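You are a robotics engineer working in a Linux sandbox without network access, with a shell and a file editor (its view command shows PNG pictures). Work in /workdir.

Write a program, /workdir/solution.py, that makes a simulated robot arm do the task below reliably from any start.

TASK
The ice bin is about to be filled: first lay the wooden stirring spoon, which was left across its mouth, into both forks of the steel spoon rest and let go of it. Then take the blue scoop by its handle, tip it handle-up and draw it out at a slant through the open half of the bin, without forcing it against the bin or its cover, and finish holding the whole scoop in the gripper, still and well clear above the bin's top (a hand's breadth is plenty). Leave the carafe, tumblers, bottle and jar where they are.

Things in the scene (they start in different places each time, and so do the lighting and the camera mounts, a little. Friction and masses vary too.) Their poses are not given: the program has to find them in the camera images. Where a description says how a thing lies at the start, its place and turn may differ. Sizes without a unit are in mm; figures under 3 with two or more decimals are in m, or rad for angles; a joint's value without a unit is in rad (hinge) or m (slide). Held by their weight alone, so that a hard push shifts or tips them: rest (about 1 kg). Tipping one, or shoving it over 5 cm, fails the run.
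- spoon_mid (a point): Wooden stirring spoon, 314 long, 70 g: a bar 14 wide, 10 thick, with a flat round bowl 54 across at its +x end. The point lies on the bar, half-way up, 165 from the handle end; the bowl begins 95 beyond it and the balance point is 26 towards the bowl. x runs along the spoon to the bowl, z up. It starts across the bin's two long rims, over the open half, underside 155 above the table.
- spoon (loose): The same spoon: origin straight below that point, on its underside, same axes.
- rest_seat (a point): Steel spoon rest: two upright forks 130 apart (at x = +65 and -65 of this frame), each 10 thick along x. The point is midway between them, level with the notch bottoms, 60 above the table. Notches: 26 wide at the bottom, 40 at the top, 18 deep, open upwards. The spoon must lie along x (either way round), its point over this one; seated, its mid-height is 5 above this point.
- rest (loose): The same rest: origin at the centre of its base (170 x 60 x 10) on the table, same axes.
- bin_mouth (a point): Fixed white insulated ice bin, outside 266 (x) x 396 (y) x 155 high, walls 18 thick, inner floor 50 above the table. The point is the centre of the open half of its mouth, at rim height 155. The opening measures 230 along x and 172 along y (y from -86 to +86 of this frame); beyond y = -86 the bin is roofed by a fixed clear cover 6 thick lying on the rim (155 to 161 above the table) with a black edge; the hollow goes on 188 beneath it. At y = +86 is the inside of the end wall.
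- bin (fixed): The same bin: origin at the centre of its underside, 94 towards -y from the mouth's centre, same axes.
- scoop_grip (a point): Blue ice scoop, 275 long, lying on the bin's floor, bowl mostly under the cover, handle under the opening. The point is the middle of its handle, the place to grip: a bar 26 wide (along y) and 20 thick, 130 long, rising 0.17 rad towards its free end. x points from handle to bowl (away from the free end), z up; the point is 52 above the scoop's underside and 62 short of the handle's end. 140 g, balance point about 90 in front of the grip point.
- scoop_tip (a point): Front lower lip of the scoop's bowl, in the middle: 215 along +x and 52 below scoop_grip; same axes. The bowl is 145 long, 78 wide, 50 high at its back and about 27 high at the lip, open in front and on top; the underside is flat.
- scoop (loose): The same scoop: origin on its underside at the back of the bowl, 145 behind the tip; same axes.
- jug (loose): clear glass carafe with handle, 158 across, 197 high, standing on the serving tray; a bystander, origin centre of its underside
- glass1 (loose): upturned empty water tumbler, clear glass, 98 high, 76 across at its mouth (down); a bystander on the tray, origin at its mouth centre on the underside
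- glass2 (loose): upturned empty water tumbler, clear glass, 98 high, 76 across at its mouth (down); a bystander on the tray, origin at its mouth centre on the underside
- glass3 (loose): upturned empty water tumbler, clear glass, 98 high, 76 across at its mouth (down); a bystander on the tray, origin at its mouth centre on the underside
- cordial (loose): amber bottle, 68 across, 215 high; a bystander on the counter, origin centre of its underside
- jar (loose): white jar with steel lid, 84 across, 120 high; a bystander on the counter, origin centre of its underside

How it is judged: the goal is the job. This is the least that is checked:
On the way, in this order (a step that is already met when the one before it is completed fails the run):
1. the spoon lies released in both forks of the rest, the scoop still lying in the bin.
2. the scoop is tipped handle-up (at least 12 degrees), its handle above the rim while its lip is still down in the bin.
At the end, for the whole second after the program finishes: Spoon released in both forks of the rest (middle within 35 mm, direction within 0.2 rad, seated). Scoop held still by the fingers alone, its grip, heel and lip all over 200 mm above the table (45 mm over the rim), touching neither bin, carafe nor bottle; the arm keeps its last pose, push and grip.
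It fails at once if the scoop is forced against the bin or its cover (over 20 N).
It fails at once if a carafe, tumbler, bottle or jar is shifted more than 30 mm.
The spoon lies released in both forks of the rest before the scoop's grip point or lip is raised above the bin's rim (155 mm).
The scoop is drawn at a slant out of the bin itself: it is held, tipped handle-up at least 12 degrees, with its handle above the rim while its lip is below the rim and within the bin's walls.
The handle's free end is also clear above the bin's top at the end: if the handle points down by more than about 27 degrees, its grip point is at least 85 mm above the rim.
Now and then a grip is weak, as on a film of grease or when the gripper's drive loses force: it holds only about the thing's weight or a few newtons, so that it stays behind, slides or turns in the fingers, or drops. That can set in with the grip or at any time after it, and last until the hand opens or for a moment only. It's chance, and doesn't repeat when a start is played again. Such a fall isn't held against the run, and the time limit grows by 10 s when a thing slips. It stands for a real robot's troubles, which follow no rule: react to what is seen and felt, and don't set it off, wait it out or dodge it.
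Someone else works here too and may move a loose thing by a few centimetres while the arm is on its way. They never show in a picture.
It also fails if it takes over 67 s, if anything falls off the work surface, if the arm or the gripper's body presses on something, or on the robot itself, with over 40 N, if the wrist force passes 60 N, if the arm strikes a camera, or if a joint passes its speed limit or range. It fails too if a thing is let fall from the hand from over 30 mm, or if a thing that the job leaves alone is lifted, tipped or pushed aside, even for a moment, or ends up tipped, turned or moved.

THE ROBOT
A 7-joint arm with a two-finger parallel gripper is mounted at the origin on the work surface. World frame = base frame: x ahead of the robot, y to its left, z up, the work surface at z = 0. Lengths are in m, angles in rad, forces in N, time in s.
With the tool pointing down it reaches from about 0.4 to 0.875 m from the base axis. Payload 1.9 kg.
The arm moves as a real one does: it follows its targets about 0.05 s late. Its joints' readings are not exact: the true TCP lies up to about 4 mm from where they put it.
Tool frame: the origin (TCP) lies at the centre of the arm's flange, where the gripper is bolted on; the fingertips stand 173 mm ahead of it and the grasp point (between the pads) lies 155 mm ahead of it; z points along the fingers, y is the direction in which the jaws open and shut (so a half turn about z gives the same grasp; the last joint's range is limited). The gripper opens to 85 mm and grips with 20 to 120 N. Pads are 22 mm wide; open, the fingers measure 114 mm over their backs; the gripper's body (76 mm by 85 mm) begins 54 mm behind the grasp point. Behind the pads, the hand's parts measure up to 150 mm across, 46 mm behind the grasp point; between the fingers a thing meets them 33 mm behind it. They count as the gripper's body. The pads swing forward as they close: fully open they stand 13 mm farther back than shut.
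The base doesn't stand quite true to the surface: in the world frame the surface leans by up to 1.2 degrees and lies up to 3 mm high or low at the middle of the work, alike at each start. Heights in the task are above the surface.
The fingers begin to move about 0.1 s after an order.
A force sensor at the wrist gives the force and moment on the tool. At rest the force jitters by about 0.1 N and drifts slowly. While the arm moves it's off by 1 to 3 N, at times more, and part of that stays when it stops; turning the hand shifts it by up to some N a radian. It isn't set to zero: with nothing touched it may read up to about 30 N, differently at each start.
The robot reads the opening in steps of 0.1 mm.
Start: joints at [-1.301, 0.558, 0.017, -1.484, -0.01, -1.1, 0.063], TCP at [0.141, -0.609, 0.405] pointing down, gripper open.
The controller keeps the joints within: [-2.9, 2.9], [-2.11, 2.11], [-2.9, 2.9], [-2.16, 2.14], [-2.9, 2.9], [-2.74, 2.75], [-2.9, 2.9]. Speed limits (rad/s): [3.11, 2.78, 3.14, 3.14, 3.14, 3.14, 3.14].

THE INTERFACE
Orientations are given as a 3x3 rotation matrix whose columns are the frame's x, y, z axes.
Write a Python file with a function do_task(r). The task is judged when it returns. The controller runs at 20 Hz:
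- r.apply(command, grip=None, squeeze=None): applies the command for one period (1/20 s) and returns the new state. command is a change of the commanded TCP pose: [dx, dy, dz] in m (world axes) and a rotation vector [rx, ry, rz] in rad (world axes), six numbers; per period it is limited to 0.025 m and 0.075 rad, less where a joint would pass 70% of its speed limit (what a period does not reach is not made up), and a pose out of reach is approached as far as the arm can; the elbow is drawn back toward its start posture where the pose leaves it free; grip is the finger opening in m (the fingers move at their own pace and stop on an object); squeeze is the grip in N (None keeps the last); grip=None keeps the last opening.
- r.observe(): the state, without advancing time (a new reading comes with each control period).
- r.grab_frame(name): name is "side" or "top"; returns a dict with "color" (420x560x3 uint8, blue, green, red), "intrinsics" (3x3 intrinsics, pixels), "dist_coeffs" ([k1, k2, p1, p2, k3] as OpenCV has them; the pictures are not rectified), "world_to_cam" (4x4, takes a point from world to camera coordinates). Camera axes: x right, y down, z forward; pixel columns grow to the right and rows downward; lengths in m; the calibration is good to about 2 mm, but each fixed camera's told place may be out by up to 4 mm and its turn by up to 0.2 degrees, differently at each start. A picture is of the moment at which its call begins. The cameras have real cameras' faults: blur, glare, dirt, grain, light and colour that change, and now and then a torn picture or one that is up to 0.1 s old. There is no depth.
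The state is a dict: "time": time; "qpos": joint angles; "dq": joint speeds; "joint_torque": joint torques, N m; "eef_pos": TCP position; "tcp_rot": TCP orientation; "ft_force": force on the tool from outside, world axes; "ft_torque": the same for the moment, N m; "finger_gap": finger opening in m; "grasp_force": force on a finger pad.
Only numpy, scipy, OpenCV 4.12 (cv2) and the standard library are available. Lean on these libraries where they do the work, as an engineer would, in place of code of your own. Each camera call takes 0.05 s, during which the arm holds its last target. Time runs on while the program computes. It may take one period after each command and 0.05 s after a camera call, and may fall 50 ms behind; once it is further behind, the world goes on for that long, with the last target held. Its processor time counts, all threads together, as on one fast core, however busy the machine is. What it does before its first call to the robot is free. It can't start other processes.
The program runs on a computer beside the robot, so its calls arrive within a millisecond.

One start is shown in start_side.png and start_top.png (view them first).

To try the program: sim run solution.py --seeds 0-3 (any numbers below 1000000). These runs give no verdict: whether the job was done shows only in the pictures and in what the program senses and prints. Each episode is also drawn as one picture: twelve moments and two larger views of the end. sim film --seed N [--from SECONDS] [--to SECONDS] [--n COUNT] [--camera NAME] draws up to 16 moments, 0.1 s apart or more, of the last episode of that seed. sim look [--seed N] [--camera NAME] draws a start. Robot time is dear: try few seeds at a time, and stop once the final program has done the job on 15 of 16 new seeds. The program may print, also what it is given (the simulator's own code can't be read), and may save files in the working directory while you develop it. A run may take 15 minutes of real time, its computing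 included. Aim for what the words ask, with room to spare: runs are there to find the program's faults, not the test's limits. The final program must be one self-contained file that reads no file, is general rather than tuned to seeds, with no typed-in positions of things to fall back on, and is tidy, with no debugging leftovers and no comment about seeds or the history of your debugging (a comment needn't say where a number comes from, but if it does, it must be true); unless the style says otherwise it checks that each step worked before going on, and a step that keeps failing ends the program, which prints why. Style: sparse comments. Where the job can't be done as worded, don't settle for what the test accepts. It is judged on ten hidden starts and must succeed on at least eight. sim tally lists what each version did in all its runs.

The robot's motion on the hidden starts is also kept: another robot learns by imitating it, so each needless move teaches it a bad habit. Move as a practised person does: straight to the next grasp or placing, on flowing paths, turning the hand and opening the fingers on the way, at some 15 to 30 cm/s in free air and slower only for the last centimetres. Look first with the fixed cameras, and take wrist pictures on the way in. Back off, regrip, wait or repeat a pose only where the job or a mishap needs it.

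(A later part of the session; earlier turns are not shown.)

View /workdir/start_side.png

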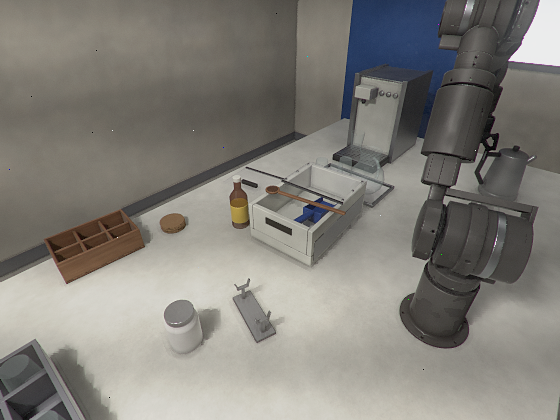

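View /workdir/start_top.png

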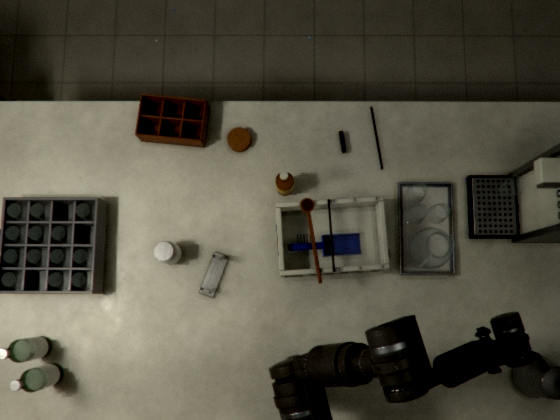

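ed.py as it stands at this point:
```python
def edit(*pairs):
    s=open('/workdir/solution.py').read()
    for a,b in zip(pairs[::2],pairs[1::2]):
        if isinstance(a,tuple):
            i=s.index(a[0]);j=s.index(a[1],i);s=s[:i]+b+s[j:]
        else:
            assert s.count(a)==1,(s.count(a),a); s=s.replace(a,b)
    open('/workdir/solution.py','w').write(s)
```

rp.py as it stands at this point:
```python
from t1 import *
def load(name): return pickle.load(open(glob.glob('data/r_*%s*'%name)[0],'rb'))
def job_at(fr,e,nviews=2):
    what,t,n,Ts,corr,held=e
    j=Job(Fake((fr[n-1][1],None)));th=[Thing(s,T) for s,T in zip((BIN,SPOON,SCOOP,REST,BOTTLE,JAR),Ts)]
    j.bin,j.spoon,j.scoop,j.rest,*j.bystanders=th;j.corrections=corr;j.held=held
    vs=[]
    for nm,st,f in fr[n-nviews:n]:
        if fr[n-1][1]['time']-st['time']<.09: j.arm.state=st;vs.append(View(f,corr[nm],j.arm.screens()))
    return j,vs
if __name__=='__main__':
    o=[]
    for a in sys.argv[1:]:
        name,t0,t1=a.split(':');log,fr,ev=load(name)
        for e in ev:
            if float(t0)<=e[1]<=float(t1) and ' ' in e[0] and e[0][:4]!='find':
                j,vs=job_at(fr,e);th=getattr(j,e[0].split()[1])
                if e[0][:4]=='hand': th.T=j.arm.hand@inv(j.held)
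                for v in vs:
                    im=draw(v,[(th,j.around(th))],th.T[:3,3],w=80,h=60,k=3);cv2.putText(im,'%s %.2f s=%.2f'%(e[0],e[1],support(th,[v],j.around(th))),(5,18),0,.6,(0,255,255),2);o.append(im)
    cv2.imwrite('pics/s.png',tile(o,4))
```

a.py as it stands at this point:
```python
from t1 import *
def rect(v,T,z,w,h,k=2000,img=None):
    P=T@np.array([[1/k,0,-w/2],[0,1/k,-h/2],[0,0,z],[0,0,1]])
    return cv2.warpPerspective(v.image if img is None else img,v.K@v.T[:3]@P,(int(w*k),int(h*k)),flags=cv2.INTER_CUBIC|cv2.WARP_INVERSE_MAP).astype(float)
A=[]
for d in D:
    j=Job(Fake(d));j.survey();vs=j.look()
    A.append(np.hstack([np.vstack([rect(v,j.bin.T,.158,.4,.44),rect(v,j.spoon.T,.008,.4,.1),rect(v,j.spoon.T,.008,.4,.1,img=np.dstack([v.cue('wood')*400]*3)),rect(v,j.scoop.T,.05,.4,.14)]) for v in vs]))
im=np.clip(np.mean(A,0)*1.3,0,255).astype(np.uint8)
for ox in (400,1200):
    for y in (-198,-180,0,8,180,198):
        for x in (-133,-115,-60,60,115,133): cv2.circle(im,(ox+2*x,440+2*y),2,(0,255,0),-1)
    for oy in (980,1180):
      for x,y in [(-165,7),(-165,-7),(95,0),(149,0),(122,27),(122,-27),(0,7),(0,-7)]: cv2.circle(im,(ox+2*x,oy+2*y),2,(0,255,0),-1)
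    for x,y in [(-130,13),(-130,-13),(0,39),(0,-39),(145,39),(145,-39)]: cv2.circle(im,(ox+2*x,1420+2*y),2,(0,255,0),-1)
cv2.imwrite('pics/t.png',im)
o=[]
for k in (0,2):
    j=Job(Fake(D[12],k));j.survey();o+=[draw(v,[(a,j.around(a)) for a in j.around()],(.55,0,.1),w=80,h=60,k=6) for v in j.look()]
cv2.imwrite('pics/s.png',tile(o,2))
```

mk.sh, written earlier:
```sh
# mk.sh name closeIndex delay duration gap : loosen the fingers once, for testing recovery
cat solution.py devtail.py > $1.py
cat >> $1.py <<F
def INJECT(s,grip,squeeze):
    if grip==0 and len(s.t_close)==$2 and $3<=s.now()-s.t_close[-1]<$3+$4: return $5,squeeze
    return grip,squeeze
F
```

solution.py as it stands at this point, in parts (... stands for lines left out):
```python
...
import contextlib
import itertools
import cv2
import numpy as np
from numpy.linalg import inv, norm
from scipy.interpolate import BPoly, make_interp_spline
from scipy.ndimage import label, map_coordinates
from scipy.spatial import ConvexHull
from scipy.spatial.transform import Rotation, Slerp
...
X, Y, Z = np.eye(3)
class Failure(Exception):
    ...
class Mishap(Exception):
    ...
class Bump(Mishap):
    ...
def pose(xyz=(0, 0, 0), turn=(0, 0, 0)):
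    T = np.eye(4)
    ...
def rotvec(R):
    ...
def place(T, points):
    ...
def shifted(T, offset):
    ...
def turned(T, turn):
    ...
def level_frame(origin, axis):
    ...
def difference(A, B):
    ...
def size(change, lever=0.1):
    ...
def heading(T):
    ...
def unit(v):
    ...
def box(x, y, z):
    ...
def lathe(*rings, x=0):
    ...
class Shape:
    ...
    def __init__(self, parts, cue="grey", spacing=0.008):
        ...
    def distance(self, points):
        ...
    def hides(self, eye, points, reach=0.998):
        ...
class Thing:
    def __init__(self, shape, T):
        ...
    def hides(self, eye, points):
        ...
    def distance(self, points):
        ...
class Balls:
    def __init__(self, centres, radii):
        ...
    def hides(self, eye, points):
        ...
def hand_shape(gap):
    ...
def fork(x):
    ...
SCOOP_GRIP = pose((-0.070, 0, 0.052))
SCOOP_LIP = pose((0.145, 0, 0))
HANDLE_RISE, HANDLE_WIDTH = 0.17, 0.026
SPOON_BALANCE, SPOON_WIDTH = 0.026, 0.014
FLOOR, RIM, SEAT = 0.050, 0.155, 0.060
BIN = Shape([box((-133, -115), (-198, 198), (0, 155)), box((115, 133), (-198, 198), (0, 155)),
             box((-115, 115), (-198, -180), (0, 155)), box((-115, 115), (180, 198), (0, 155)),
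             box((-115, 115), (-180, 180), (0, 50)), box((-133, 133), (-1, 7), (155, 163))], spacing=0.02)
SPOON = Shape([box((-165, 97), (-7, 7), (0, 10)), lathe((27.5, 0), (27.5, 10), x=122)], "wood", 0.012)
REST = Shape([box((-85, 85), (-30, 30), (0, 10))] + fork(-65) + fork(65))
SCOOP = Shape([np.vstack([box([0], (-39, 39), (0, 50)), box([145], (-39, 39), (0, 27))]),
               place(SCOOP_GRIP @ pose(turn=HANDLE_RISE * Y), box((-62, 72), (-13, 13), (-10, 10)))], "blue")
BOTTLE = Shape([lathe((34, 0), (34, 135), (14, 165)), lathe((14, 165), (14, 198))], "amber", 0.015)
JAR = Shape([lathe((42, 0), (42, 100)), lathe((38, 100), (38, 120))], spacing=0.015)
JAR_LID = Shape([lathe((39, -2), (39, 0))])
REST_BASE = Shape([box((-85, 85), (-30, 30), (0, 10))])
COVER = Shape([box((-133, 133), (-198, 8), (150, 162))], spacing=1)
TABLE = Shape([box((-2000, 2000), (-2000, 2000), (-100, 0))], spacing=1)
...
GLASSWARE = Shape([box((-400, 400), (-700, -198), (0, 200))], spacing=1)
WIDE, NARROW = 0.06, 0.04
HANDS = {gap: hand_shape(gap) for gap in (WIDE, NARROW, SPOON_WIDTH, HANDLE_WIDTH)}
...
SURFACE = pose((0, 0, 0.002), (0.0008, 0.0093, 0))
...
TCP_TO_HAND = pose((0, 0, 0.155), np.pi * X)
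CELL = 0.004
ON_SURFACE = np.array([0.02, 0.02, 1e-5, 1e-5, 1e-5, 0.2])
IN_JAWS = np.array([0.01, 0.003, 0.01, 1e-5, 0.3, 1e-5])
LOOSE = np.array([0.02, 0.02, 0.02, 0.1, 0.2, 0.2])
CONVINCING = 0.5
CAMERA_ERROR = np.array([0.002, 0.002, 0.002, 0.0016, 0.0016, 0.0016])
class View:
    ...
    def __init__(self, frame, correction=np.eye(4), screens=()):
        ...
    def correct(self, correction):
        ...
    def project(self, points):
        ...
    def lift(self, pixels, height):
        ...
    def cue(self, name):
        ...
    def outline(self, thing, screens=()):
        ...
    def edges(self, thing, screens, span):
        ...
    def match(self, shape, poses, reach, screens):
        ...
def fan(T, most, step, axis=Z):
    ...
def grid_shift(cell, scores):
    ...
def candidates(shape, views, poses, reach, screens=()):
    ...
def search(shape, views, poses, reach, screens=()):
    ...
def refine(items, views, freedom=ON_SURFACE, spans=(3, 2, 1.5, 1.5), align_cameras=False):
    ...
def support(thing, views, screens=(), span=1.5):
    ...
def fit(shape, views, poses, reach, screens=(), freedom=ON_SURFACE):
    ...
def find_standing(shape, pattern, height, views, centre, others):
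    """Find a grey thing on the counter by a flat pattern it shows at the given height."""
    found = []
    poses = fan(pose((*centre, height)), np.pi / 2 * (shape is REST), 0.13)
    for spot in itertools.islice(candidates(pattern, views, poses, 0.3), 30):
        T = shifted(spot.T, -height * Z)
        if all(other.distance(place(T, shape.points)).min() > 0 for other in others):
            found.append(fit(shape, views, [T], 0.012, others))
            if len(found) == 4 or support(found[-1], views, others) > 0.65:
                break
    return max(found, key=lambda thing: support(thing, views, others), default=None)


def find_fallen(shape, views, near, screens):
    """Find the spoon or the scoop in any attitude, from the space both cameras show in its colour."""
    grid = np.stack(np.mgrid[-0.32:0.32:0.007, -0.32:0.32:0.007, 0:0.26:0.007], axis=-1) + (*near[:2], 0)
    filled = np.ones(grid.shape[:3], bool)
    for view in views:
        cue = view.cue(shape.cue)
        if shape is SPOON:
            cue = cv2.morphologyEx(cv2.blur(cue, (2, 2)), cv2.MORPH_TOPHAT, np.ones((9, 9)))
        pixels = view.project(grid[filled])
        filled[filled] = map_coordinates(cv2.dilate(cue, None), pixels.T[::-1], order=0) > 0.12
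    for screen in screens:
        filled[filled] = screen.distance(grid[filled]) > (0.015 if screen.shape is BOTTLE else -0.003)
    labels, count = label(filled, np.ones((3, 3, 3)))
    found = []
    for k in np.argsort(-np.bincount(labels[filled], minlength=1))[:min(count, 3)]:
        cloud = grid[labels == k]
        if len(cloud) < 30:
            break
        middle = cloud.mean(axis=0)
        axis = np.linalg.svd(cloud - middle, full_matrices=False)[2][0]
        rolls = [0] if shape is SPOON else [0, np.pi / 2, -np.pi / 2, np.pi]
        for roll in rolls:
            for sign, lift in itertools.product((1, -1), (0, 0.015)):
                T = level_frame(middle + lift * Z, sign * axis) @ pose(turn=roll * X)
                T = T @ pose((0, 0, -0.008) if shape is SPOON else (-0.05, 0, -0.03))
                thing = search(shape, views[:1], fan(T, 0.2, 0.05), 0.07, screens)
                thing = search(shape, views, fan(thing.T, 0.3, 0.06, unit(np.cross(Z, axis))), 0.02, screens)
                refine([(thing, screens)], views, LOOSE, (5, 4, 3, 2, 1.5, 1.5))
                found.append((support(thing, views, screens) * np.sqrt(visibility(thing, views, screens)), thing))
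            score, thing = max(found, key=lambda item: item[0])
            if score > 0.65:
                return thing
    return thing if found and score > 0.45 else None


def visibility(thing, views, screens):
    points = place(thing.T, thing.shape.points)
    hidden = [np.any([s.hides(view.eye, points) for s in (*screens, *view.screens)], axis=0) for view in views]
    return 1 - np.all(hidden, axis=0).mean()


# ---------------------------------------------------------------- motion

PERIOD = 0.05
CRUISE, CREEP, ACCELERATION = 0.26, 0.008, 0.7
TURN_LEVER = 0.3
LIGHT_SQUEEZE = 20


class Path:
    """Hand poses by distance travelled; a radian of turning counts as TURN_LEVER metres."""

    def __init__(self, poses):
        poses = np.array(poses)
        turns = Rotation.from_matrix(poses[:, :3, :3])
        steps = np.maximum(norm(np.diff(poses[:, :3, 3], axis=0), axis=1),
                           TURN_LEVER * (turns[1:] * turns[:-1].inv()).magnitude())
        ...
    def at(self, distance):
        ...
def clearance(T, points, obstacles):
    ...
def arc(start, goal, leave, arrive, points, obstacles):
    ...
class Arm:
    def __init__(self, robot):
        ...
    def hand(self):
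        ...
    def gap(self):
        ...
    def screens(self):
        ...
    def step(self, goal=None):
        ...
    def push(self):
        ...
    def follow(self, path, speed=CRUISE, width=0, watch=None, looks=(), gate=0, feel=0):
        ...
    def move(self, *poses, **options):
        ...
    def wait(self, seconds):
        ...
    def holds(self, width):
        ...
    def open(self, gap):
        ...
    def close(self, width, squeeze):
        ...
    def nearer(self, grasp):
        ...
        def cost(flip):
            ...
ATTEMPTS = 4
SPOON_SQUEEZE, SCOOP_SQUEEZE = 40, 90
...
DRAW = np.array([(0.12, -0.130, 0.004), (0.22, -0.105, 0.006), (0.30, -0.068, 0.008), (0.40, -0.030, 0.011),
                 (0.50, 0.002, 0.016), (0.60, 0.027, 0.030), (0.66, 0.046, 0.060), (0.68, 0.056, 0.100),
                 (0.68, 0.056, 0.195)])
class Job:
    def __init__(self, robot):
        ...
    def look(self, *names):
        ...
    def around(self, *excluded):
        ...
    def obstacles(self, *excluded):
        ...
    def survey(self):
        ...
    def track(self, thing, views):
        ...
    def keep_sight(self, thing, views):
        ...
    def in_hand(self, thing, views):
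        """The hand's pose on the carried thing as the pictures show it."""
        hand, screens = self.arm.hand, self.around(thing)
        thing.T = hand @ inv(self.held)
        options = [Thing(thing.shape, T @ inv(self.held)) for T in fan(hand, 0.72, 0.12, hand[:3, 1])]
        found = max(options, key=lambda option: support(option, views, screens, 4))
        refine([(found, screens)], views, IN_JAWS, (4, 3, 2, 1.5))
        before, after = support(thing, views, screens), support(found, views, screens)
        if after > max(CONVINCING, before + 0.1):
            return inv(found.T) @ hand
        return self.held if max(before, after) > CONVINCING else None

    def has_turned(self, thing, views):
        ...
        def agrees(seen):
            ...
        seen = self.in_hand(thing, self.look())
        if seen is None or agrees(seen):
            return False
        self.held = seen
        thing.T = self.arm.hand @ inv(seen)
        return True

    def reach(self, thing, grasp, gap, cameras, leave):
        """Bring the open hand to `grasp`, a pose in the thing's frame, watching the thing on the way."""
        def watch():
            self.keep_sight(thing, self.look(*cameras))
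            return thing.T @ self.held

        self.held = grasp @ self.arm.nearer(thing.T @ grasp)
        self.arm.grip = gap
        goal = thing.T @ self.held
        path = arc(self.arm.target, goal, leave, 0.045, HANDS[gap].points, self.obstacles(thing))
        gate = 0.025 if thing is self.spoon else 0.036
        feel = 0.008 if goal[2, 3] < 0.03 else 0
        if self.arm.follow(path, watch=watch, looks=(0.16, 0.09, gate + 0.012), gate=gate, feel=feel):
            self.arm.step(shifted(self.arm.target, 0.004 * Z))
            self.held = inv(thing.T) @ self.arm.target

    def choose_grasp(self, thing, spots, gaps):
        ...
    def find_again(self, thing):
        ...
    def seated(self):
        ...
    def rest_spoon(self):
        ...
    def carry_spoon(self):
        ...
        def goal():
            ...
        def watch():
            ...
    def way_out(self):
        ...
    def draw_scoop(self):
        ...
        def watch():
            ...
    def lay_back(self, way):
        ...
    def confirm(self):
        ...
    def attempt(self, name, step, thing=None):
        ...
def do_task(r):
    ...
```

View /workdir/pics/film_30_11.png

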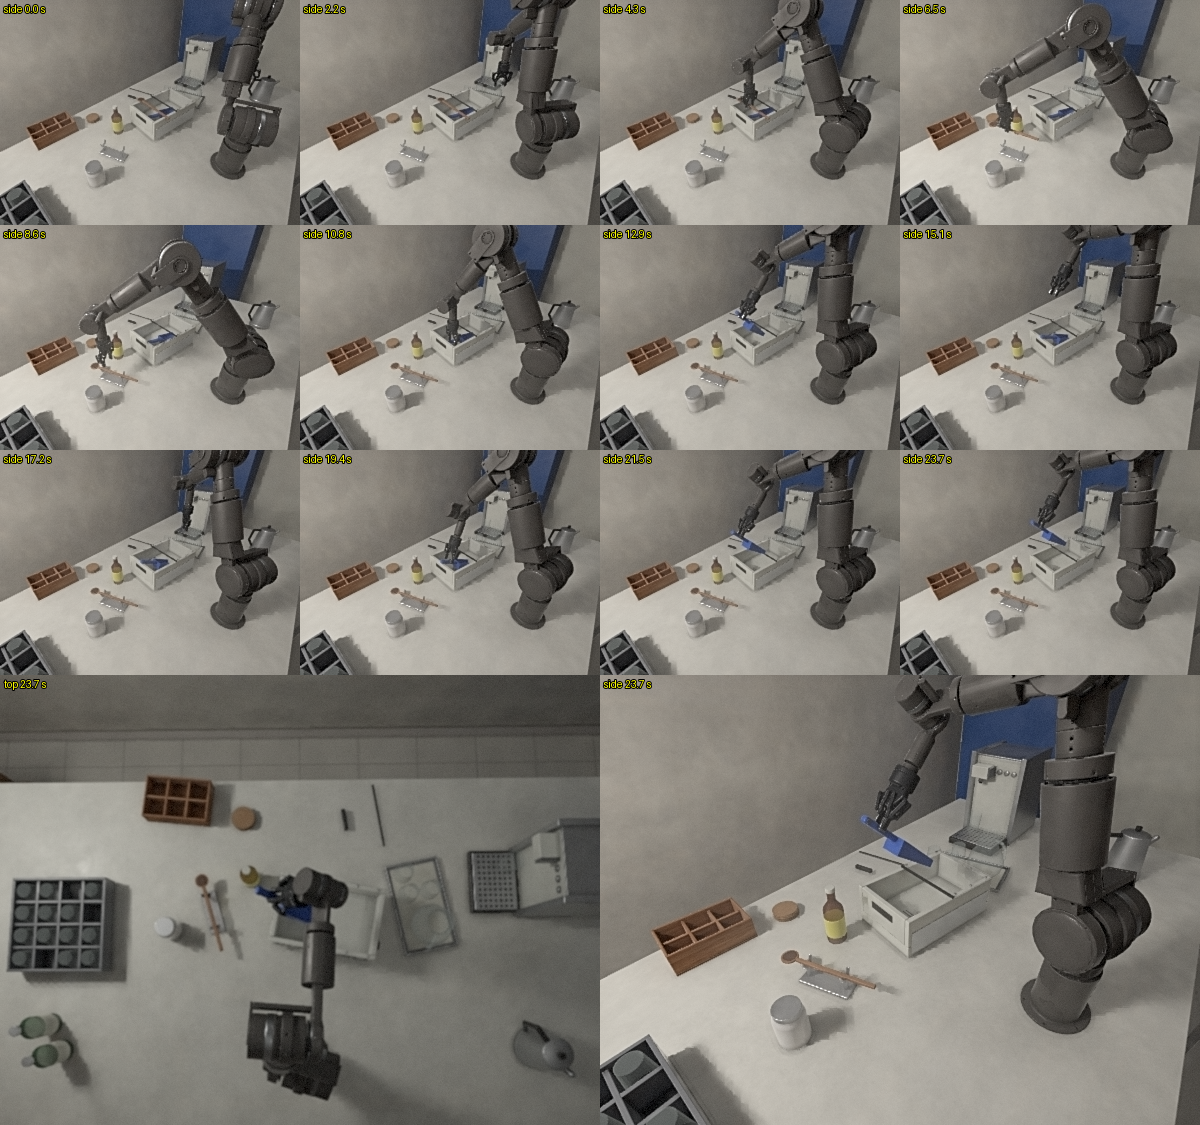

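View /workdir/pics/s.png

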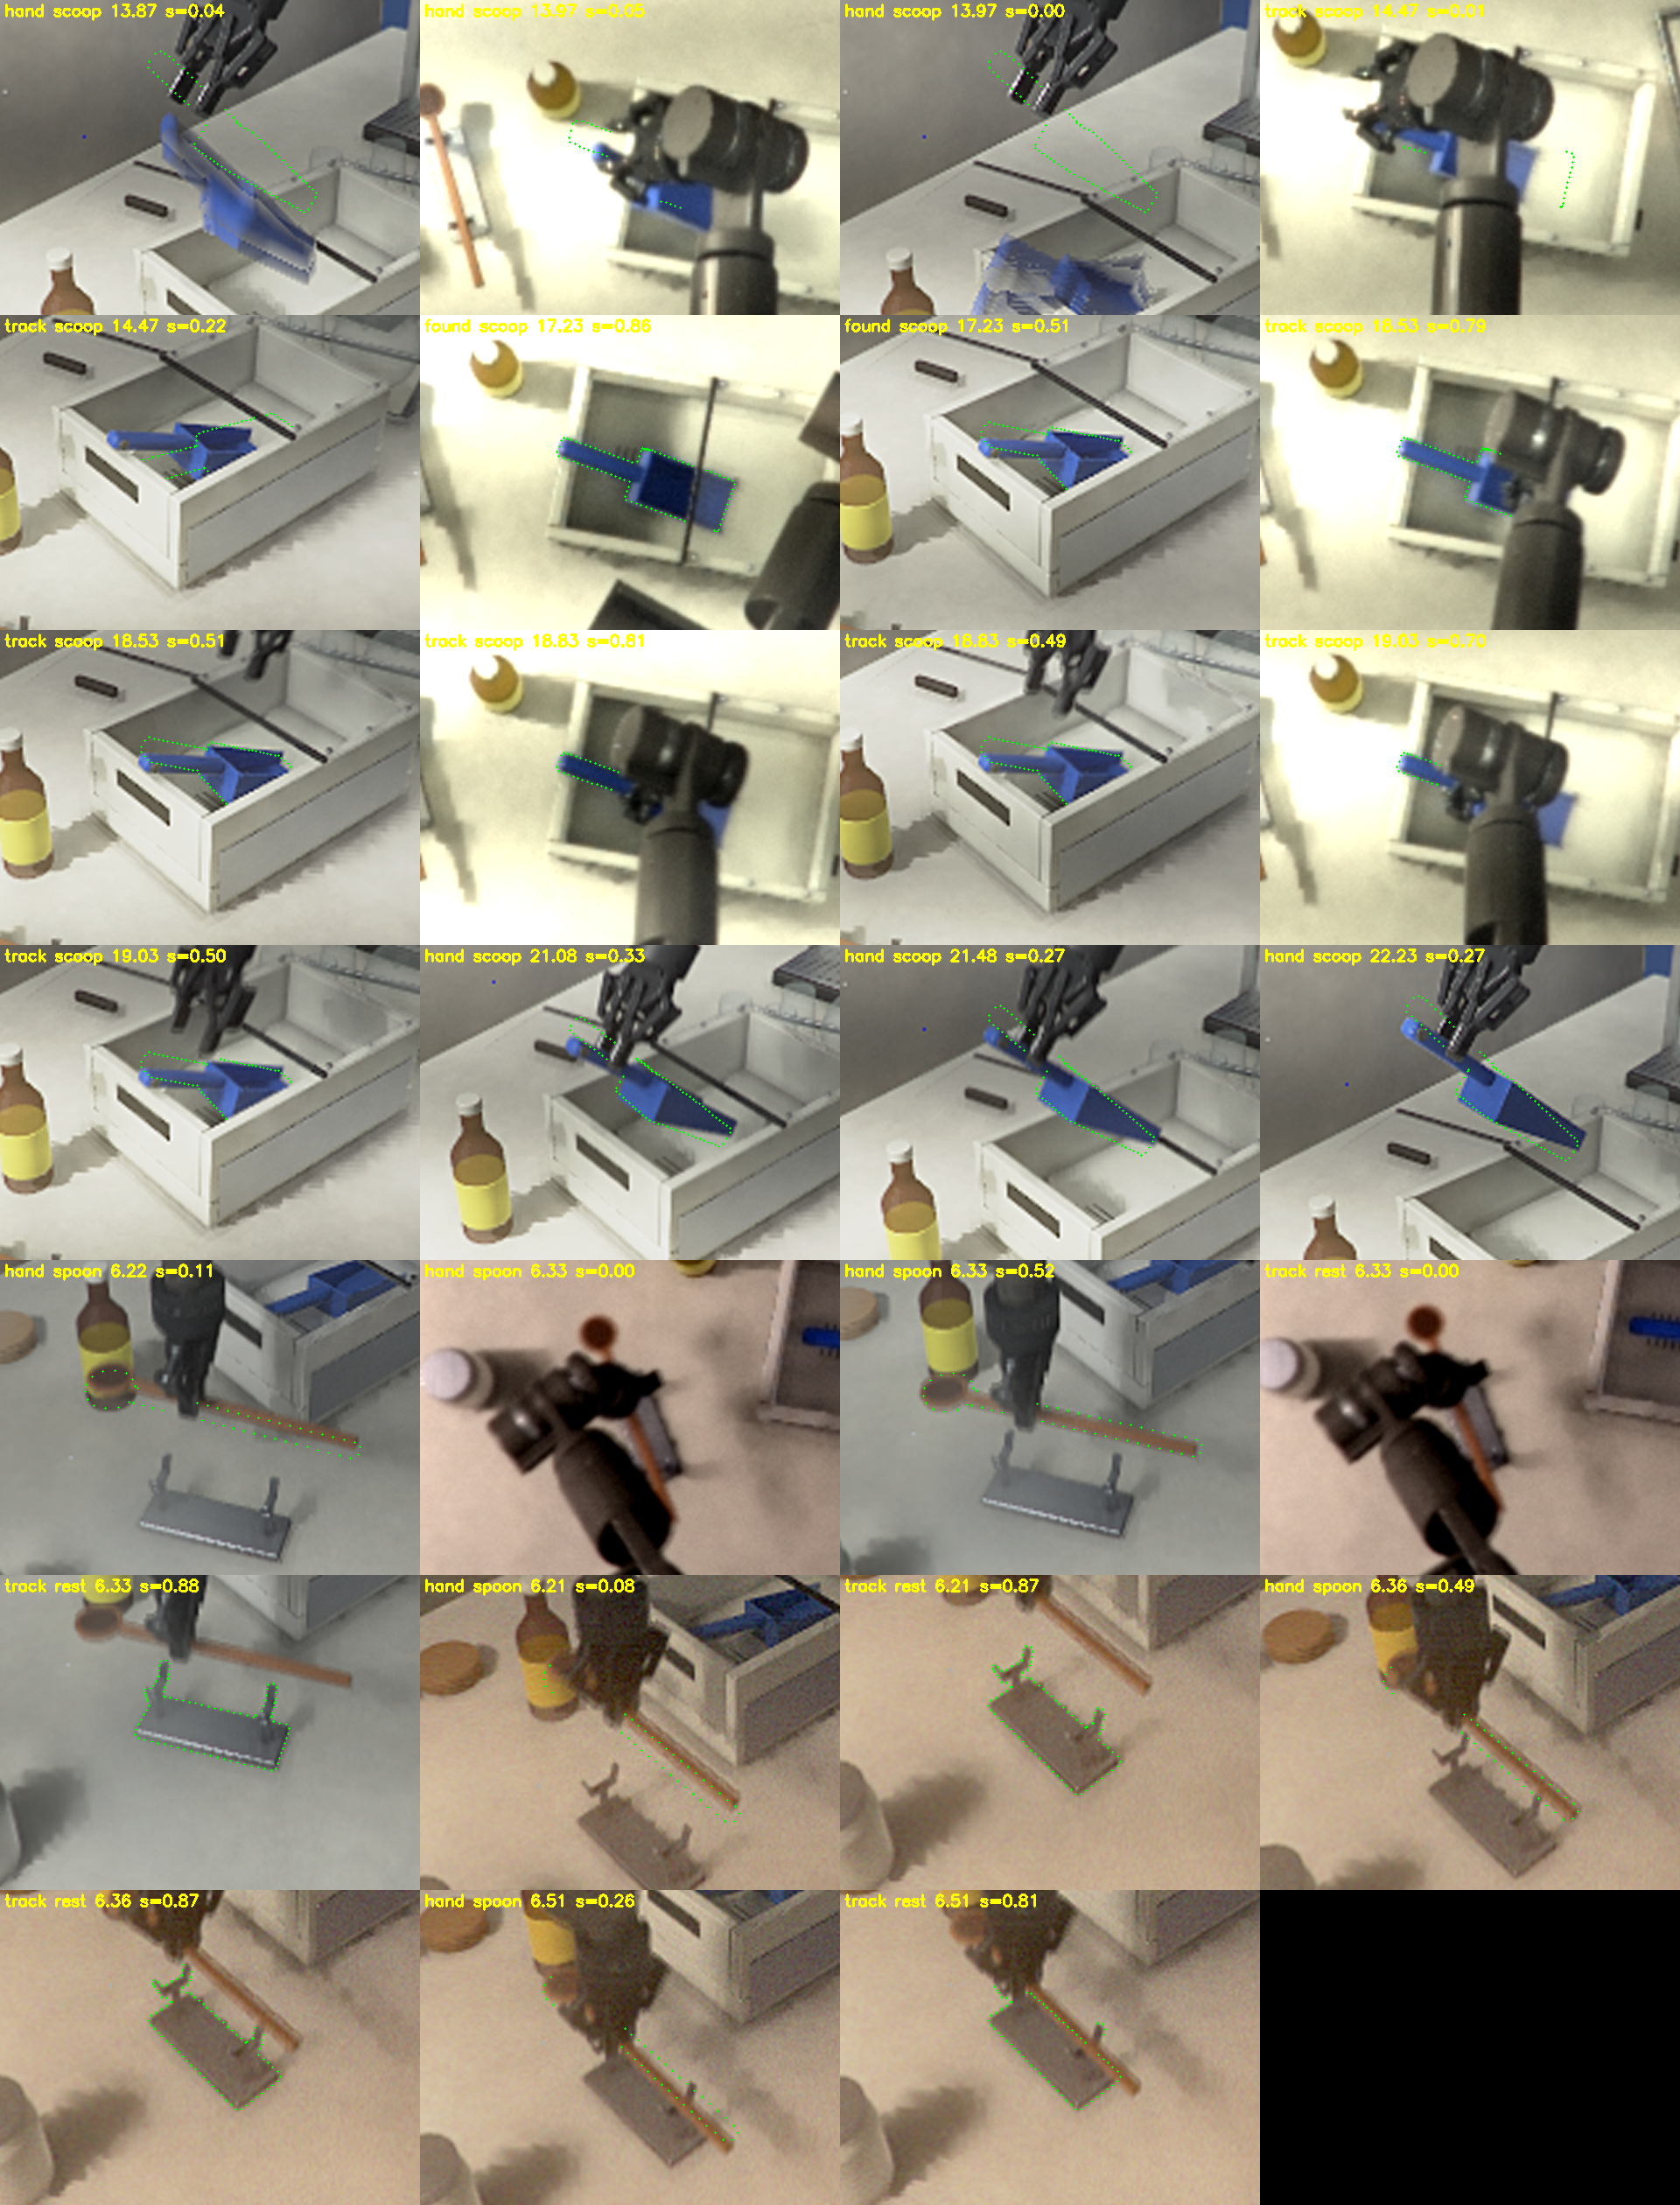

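```bash
cd /workdir; python3 - <<'E'
from ed import edit
edit(("    found = []\n    for k in np.argsort","def visibility("),'''    rolls = [0] if shape is SPOON else [0, np.pi / 2, -np.pi / 2, np.pi]
    sizes = np.bincount(labels[filled], minlength=1)
    best, best_score = None, 0.45
    for k, roll in itertools.product(np.argsort(-sizes)[:3], rolls):
        if sizes[k] < 30 or best_score > 0.65:
            break
        cloud = grid[labels == k]
        middle = cloud.mean(axis=0)
        axis = np.linalg.svd(cloud - middle, full_matrices=False)[2][0]
        starts = []
        for sign, lift in itertools.product((1, -1), (0, 0.015)):
            T = level_frame(middle + lift * Z, sign * axis) @ pose(turn=roll * X)
            T = T @ pose((0, 0, -0.008) if shape is SPOON else (-0.05, 0, -0.03))
            T = search(shape, views[:1], fan(T, 0.2, 0.05), 0.07, screens).T
            starts.append(search(shape, views, fan(T, 0.3, 0.06, unit(np.cross(Z, axis))), 0.02, screens).T)
        thing = polish(best_fit(shape, starts, views, screens), views, screens)
        score = support(thing, views, screens) * np.sqrt(visibility(thing, views, screens))
        if score > best_score:
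            best, best_score = thing, score
    return best


def best_fit(shape, starts, views, screens):
    things = [Thing(shape, T) for T in starts]
    for thing in things:
        refine([(thing, screens)], views, LOOSE, (5, 4, 3, 2, 1.5))
    return max(things, key=lambda thing: support(thing, views, screens) * visibility(thing, views, screens))


def polish(thing, views, screens):
    """Refit from several heights and pitches, which the top camera can hardly tell apart."""
    across = unit(np.cross(Z, thing.T[:3, 0]))
    starts = [shifted(T, lift * Z) for T in fan(thing.T, 0.12, 0.12, across) for lift in (-0.012, 0, 0.012)]
    return best_fit(thing.shape, starts, views, screens)


''',
"labels, count = label(filled, np.ones((3, 3, 3)))","labels = label(filled, np.ones((3, 3, 3)))[0]",
('        """The hand\'s pose on the carried','    def reach('),'''        """The hand's pose on the carried thing as the pictures show it, or None if they don't."""
        hand, screens = self.arm.hand, self.around(thing)
        thing.T = hand @ inv(self.held)
        slides = (0 * X, -0.015 * hand[:3, 2], 0.02 * thing.T[:3, 0] - 0.01 * Z)
        slipped = (shifted(T, slide) for T in fan(hand, 0.75, 0.15, hand[:3, 1]) for slide in slides)
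        best, best_score = None, CONVINCING
        for grasps in ([hand], slipped):
            options = [Thing(thing.shape, T @ inv(self.held)) for T in grasps]
            found = max(options, key=lambda option: support(option, views, screens, 4))
            refine([(found, screens)], views, IN_JAWS, (5, 3, 2, 1.5))
            score = support(found, views, screens)
            if score > best_score:
                best, best_score = inv(found.T) @ hand, score
            if score > 0.6:
                break
        return best

    def has_turned(self, thing, views):
        """Whether two looks show the carried thing turned in the fingers; if so, note the new grasp."""
        def differs(seen):
            return seen is not None and abs(rotvec(seen @ inv(self.held))[1]) > 0.14

        if not differs(self.in_hand(thing, views)):
            return False
        seen = self.in_hand(thing, self.look())
        if differs(seen):
            self.held = seen
            thing.T = self.arm.hand @ inv(seen)
            return True
        return False

''')
E
cat > a.py <<'E'
from rp import *
for f in sorted(glob.glob('data/r_*'))[3:]:
    log,fr,ev=pickle.load(open(f,'rb'));out=[]
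    for e in ev:
        if ' ' not in e[0]: continue
        j,vs=job_at(fr,e);th=getattr(j,e[0].split()[1]);t=time.process_time()
        if e[0][:5]=='found':
            a=find_fallen(th.shape,vs,th.T[:3,3],j.around(th));print(e[0],Rotation.from_matrix(a.T[:3,:3]).as_euler('ZYX'),a.T[:3,3],support(a,vs,j.around(th)),time.process_time()-t)
        elif e[0][:4]=='hand':
            h=j.in_hand(th,vs);t=time.process_time()-t
            out.append('H%s:%s/%dms'%(e[0][6],'--' if h is None else '%.2f'%support(Thing(th.shape,j.arm.hand@inv(h)),vs,j.around(th)),t*1000))
        elif e[0][:5]=='track':
            j.track(th,vs);t=time.process_time()-t;out.append('%s:%.2f/%dms'%(e[0][6:8],support(th,vs,j.around(th)),t*1000))
    print(*out)
E
OMP_NUM_THREADS=1 python3 a.py
sh mk.sh inj2 2 0.5 99 0.02599;  sim run inj2.py --seeds 12;cat solution.py devtail.py > dev.py; sim run dev.py --seeds 13-18
```

```text
sp:0.74/30ms sp:0.73/22ms sp:0.76/18ms Hp:0.51/29ms re:0.90/20ms Hp:0.54/29ms re:0.87/22ms Hp:0.56/28ms re:0.87/21ms Hp:0.61/7ms re:0.87/20ms Hp:0.78/7ms re:0.88/20ms sc:0.65/42ms sc:0.57/40ms sc:0.57/42ms Hc:0.63/7ms Hc:0.66/8ms Hc:0.72/8ms Hc:0.76/7ms Hc:0.86/8ms
sp:0.83/20ms sp:0.80/19ms sp:0.77/19ms Hp:--/28ms re:0.85/21ms Hp:0.63/6ms re:0.85/21ms Hp:0.53/28ms re:0.84/21ms Hp:0.58/30ms re:0.82/21ms sc:0.72/38ms sc:0.63/39ms sc:0.56/37ms Hc:0.66/7ms Hc:0.75/7ms Hc:0.72/8ms Hc:0.69/7ms Hc:0.77/7ms
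sp:0.84/18ms sp:0.82/17ms sp:0.81/17ms Hp:--/27ms re:0.86/18ms Hp:--/27ms re:0.84/19ms Hp:--/26ms re:0.79/18ms sc:0.72/38ms sc:0.66/38ms sc:0.65/37ms sc:0.66/36ms Hc:0.73/6ms Hc:0.73/6ms Hc:0.78/6ms Hc:0.70/6ms Hc:0.84/6ms
sp:0.84/19ms sp:0.81/17ms sp:0.78/18ms Hp:0.55/27ms re:0.90/20ms Hp:0.74/5ms re:0.89/19ms Hp:0.56/27ms re:0.90/20ms sc:0.80/40ms sc:0.76/40ms sc:0.74/39ms Hc:0.68/6ms Hc:0.87/6ms Hc:0.84/6ms Hc:0.83/6ms Hc:0.86/6ms
sp:0.82/18ms sp:0.81/18ms sp:0.77/18ms Hp:0.67/5ms re:0.90/18ms Hp:0.65/5ms re:0.87/19ms Hp:0.60/28ms re:0.88/19ms Hp:0.64/5ms re:0.83/19ms sc:0.71/39ms sc:0.66/38ms sc:0.55/37ms Hc:0.60/32ms Hc:0.77/6ms Hc:0.71/6ms Hc:0.69/6ms Hc:0.76/6ms
sp:0.80/18ms sp:0.75/17ms sp:0.73/17ms Hp:0.58/26ms re:0.92/19ms Hp:0.66/5ms re:0.92/19ms Hp:0.56/26ms re:0.92/18ms sc:0.65/38ms sc:0.56/37ms sc:0.52/37ms Hc:0.64/6ms Hc:0.78/6ms Hc:0.80/6ms Hc:0.78/6ms Hc:0.85/6ms
found spoon [0.065 0.018 0.106] [0.455 0.218 0.002] 0.7343014523518665 0.37255972700000006
sp:0.86/18ms sp:0.84/18ms sp:0.80/18ms sp:0.01/34ms sp:0.81/18ms sp:0.78/17ms sp:0.76/17ms Hp:0.59/26ms re:0.82/18ms Hp:0.52/26ms re:0.83/17ms Hp:0.51/26ms re:0.84/18ms Hp:0.51/26ms re:0.80/18ms sc:0.67/37ms sc:0.72/37ms sc:0.70/36ms Hc:0.84/6ms Hc:0.71/6ms Hc:0.65/6ms Hc:0.73/6ms Hc:0.72/6ms sp:0.66/17ms
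sp:0.82/18ms sp:0.80/17ms sp:0.79/18ms Hp:0.66/5ms re:0.89/19ms Hp:0.62/5ms re:0.89/19ms Hp:0.71/5ms Hp:0.64/9ms re:0.88/31ms Hp:0.57/26ms re:0.87/18ms sc:0.64/37ms sc:0.59/37ms sc:0.55/38ms Hc:0.75/6ms Hc:0.75/6ms Hc:0.68/6ms Hc:0.61/6ms Hc:0.65/6ms sp:0.74/17ms
found scoop [-1.889  0.289  0.087] [0.522 0.002 0.083] 0.7325902909674412 0.4020417279999995
sp:0.84/17ms sp:0.82/17ms sp:0.79/17ms Hp:0.62/5ms re:0.82/18ms Hp:0.63/5ms re:0.80/18ms Hp:0.59/26ms re:0.79/18ms sc:0.75/37ms sc:0.69/39ms sc:0.66/36ms Hc:0.75/6ms Hc:0.81/5ms Hc:0.83/5ms Hc:--/33ms Hc:--/62ms sc:0.16/37ms sc:0.65/35ms sc:0.59/34ms sc:0.55/35ms Hc:0.57/32ms Hc:0.63/6ms Hc:0.85/6ms Hc:0.84/6ms sp:0.78/17ms
seed 12: ran (22.47 s, 0.87 s of it while the program computed)
  peaks (forces smoothed over 0.04 s; joint_speed as a share of its limit): {'wrist_N': 9.03, 'joint_speed': 0.5}
  printed:
    drawing the scoop: the scoop turned in the fingers
    refound 16.3-17.0 [-0.006  0.029  0.05 ] [-1.637  0.     0.   ]
    done: the spoon lies in its rest and the scoop is held above the bin
    spoon@3.5/142 spoon@3.8/87 spoon@4.0/59 CLOSE@4.9 13.0 F[-1. -0.  0.]
     INHAND@6.5 unseen rest@6.5/237 INHAND@6.8 [-0.004  0.001 -0.027] rest@6.9/177 INHAND@7.1 [-0.006  0.003  0.013] rest@7.1/130 SEAT [-0.2  2.2 61. ] hand [-2.4 -2.3 59.7] scoop@10.3/216 scoop@10.6/163 scoop@10.8/130 CLOSE@11.7 24.7 F[2. 2. 7.]
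     INHAND@12.8 [-0.003  0.005 -0.039] INHAND@13.2 [-0.009  0.011 -0.292] INHAND@13.3 [-0.009  0.009 -0.366] scoop@16.9/101 MOVED 5 scoop@17.5/95 CLOSE@18.3 24.8 F[2. 2. 2.]
     INHAND@19.4 [-0.008  0.001 -0.022] INHAND@19.8 [-0.007  0.004 -0.001] INHAND@20.2 [-0.008  0.005  0.007] INHAND@21.0 [-0.009  0.004  0.005] INHAND@21.1 [-0.009  0.004  0.005] spoon@21.1/426 SEAT [-0.2  2.2 61. ] hand [ 107.  -220.   336.4]
    data/r_1799217036293668980.pkl
seed 12 drawn, picture: /workdir/pics/film_31_12.png
1 run
seed 13: ran (22.13 s, 1.03 s of it while the program computed)
  peaks (forces smoothed over 0.04 s; joint_speed as a share of its limit): {'wrist_N': 4.2, 'joint_speed': 0.45}; upsets: ['rest was moved 32 mm at 5.5 s']
  printed:
    drawing the scoop: it slipped out of the fingers
    refound 11.7-15.1 [-0.027  0.04   0.048] [-1.659 -0.014  0.029]
    done: the spoon lies in its rest and the scoop is held above the bin
    spoon@3.5/136 spoon@3.7/91 spoon@4.0/57 CLOSE@4.9 13.0 F[-0.  1. -1.]
     INHAND@5.9 [-0.001 -0.004 -0.003] rest@5.9/216 MOVED 32 INHAND@6.1 unseen rest@6.1/190 INHAND@6.3 unseen rest@6.3/165 INHAND@6.5 unseen rest@6.5/132 SEAT [-1.2  0.5 61.3] hand [-1.7 -1.5 60. ] scoop@9.7/215 scoop@10.0/160 scoop@10.2/128 MOVED 4 scoop@10.4/109 CLOSE@11.2 24.7 F[-1. -0.  2.]
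     scoop@12.5/122 MOVED 4 scoop@16.5/198 scoop@16.9/149 scoop@17.1/124 CLOSE@17.9 24.8 F[1. 0. 2.]
     INHAND@19.0 [-0.016 -0.    -0.011] INHAND@19.4 [-0.002 -0.002 -0.013] INHAND@19.9 [-0.006 -0.001 -0.007] INHAND@20.7 [-0.005 -0.002 -0.007] INHAND@20.8 [-0.005 -0.002 -0.005] spoon@20.8/405 SEAT [-1.2  0.5 61.3] hand [  98.9 -175.   337.4]
    data/r_1799217095005017334.pkl
seed 14: ran (15.94 s, 0.99 s of it while the program computed)
  peaks (forces smoothed over 0.04 s; joint_speed as a share of its limit): {'wrist_N': 4.93, 'joint_speed': 0.23}
  printed:
    done: the spoon lies in its rest and the scoop is held above the bin
    spoon@3.3/132 spoon@3.6/88 spoon@3.8/63 CLOSE@4.7 13.1 F[-0.  0. -0.]
     INHAND@5.9 unseen rest@5.9/214 INHAND@6.2 [-0.004  0.002 -0.024] rest@6.2/172 INHAND@6.4 unseen rest@6.5/130 SEAT [-1.6 -0.2 61.2] hand [-2.5 -2.  59.9] scoop@9.7/221 scoop@10.1/152 MOVED 4 scoop@10.3/123 scoop@10.6/103 CLOSE@11.3 24.8 F[-1. -1. -1.]
     INHAND@12.4 [-0.003 -0.    -0.077] INHAND@12.8 unseen INHAND@13.2 [-0.005  0.005 -0.171] INHAND@13.4 [-0.012  0.002 -0.179] INHAND@14.5 [ 0.002 -0.001  0.004] INHAND@14.6 [ 0.002 -0.001  0.003] spoon@14.6/457 SEAT [-1.6 -0.2 61.2] hand [ 156.9 -190.9  355.4]
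    data/r_1799217084265145212.pkl
seed 15: ran (15.77 s, 0.68 s of it while the program computed)
  peaks (forces smoothed over 0.04 s; joint_speed as a share of its limit): {'wrist_N': 6.03, 'joint_speed': 0.43}
  printed:
    done: the spoon lies in its rest and the scoop is held above the bin
    spoon@3.5/140 MOVED 6 spoon@3.7/112 spoon@3.8/86 spoon@4.0/58 CLOSE@4.9 13.1 F[ 1. -0. -1.]
     INHAND@6.6 unseen rest@6.7/223 INHAND@6.9 [-0.004 -0.003 -0.003] rest@6.9/170 INHAND@7.1 [-0.004 -0.002 -0.001] rest@7.2/126 SEAT [ 0.7  1.5 60.1] hand [-1.3 -0.5 60.1] scoop@10.2/222 scoop@10.5/171 scoop@10.8/123 CLOSE@11.6 24.7 F[1. 0. 5.]
     INHAND@12.7 [-0.02   0.007  0.026] INHAND@13.1 [-0.002  0.002 -0.001] INHAND@13.6 [-0.009  0.012 -0.001] INHAND@14.3 [-0.005  0.002 -0.006] INHAND@14.4 [-0.005  0.002 -0.006] spoon@14.4/448 SEAT [ 0.7  1.5 60.1] hand [ -84.1 -271.1  337.2]
    data/r_1799217076629608731.pkl
seed 16: ran (16.02 s, 0.72 s of it while the program computed)
  peaks (forces smoothed over 0.04 s; joint_speed as a share of its limit): {'wrist_N': 11.67, 'joint_speed': 0.39}; upsets: ['rest was moved 20 mm at 6.1 s']
  printed:
    done: the spoon lies in its rest and the scoop is held above the bin
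    spoon@3.3/140 spoon@3.6/86 spoon@3.8/60 CLOSE@4.7 13.0 F[-0.  0. -1.]
     INHAND@6.5 unseen rest@6.5/207 MOVED 19 INHAND@6.7 unseen rest@6.7/182 INHAND@6.9 unseen rest@6.9/158 INHAND@7.1 [-0.002 -0.004  0.029] rest@7.1/122 SEAT [-0.  -2.6 62.1] hand [-1.8 -0.8 63.4] scoop@10.4/221 scoop@10.8/167 scoop@11.1/124 CLOSE@11.9 24.6 F[2. 1. 6.]
     INHAND@13.0 [ 0.001 -0.002 -0.02 ] INHAND@13.4 [0.001 0.    0.008] INHAND@13.9 [0.    0.001 0.016] INHAND@14.6 [0.002 0.001 0.015] INHAND@14.7 [0.002 0.    0.013] spoon@14.7/533 SEAT [-0.  -2.6 62.1] hand [  -2.4 -415.2  337.1]
    data/r_1799217079374605954.pkl
seed 17: ran (16.12 s, 0.97 s of it while the program computed)
  peaks (forces smoothed over 0.04 s; joint_speed as a share of its limit): {'wrist_N': 6.77, 'joint_speed': 0.28}
  printed:
    done: the spoon lies in its rest and the scoop is held above the bin
    spoon@3.2/135 MOVED 4 spoon@3.3/108 spoon@3.5/83 spoon@3.6/64 CLOSE@4.5 13.0 F[-0. -0.  1.]
     INHAND@6.2 unseen rest@6.3/215 INHAND@6.5 [-0.024  0.009  0.058] rest@6.6/171 INHAND@6.9 [-0.001  0.003 -0.018] rest@6.9/123 SEAT [-2.   2.4 62.1] hand [ 3.   0.8 61.3] scoop@10.0/217 scoop@10.4/161 scoop@10.7/121 MOVED 4 scoop@10.9/110 CLOSE@11.7 24.8 F[ 1. -1.  1.]
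     INHAND@12.8 [-0.009  0.001 -0.065] INHAND@13.2 [-0.006  0.002 -0.05 ] INHAND@13.7 [-0.011  0.004 -0.029] INHAND@14.5 [-0.007  0.003 -0.038] INHAND@14.6 unseen INHAND@14.8 [-0.013  0.003 -0.05 ] spoon@14.8/493 SEAT [-2.   2.4 62.1] hand [ 273.4 -227.4  337.4]
    data/r_1799217115621594840.pkl
seed 18: ran (15.13 s, 0.73 s of it while the program computed)
  peaks (forces smoothed over 0.04 s; joint_speed as a share of its limit): {'wrist_N': 5.13, 'joint_speed': 0.3}; upsets: ['rest was moved 35 mm at 5.9 s']
  printed:
    done: the spoon lies in its rest and the scoop is held above the bin
    spoon@3.2/144 spoon@3.5/89 spoon@3.7/61 CLOSE@4.6 13.0 F[-0. -0.  0.]
     INHAND@5.9 [-0.006 -0.001  0.022] rest@6.0/236 INHAND@6.2 [-0.006  0.002 -0.021] rest@6.3/176 MOVED 34 INHAND@6.4 unseen rest@6.5/142 INHAND@6.6 [-0.009  0.006  0.006] rest@6.6/114 SEAT [-1.8  3.9 61.3] hand [-0.3 -1.2 60.5] scoop@9.6/210 scoop@9.9/158 scoop@10.2/128 CLOSE@11.0 24.8 F[-0. -1.  1.]
     INHAND@12.1 [ 0.002 -0.001 -0.01 ] INHAND@12.5 [ 0.002  0.001 -0.003] INHAND@13.0 [-0.002  0.001 -0.001] INHAND@13.7 [-0.002 -0.    -0.006] INHAND@13.8 [-0.002 -0.    -0.006] spoon@13.8/410 MOVED 10 SEAT [ 8.2  3.4 61.3] hand [193.5 -71.3 337.4]
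    data/r_1799217115598326793.pkl
seed 13 drawn, picture: /workdir/pics/film_37_13.png
seed 14 drawn, picture: /workdir/pics/film_37_14.png
seed 15 drawn, picture: /workdir/pics/film_37_15.png
seed 16 drawn, picture: /workdir/pics/film_37_16.png
seed 17 drawn, picture: /workdir/pics/film_37_17.png
seed 18 drawn, picture: /workdir/pics/film_37_18.png
6 run
```

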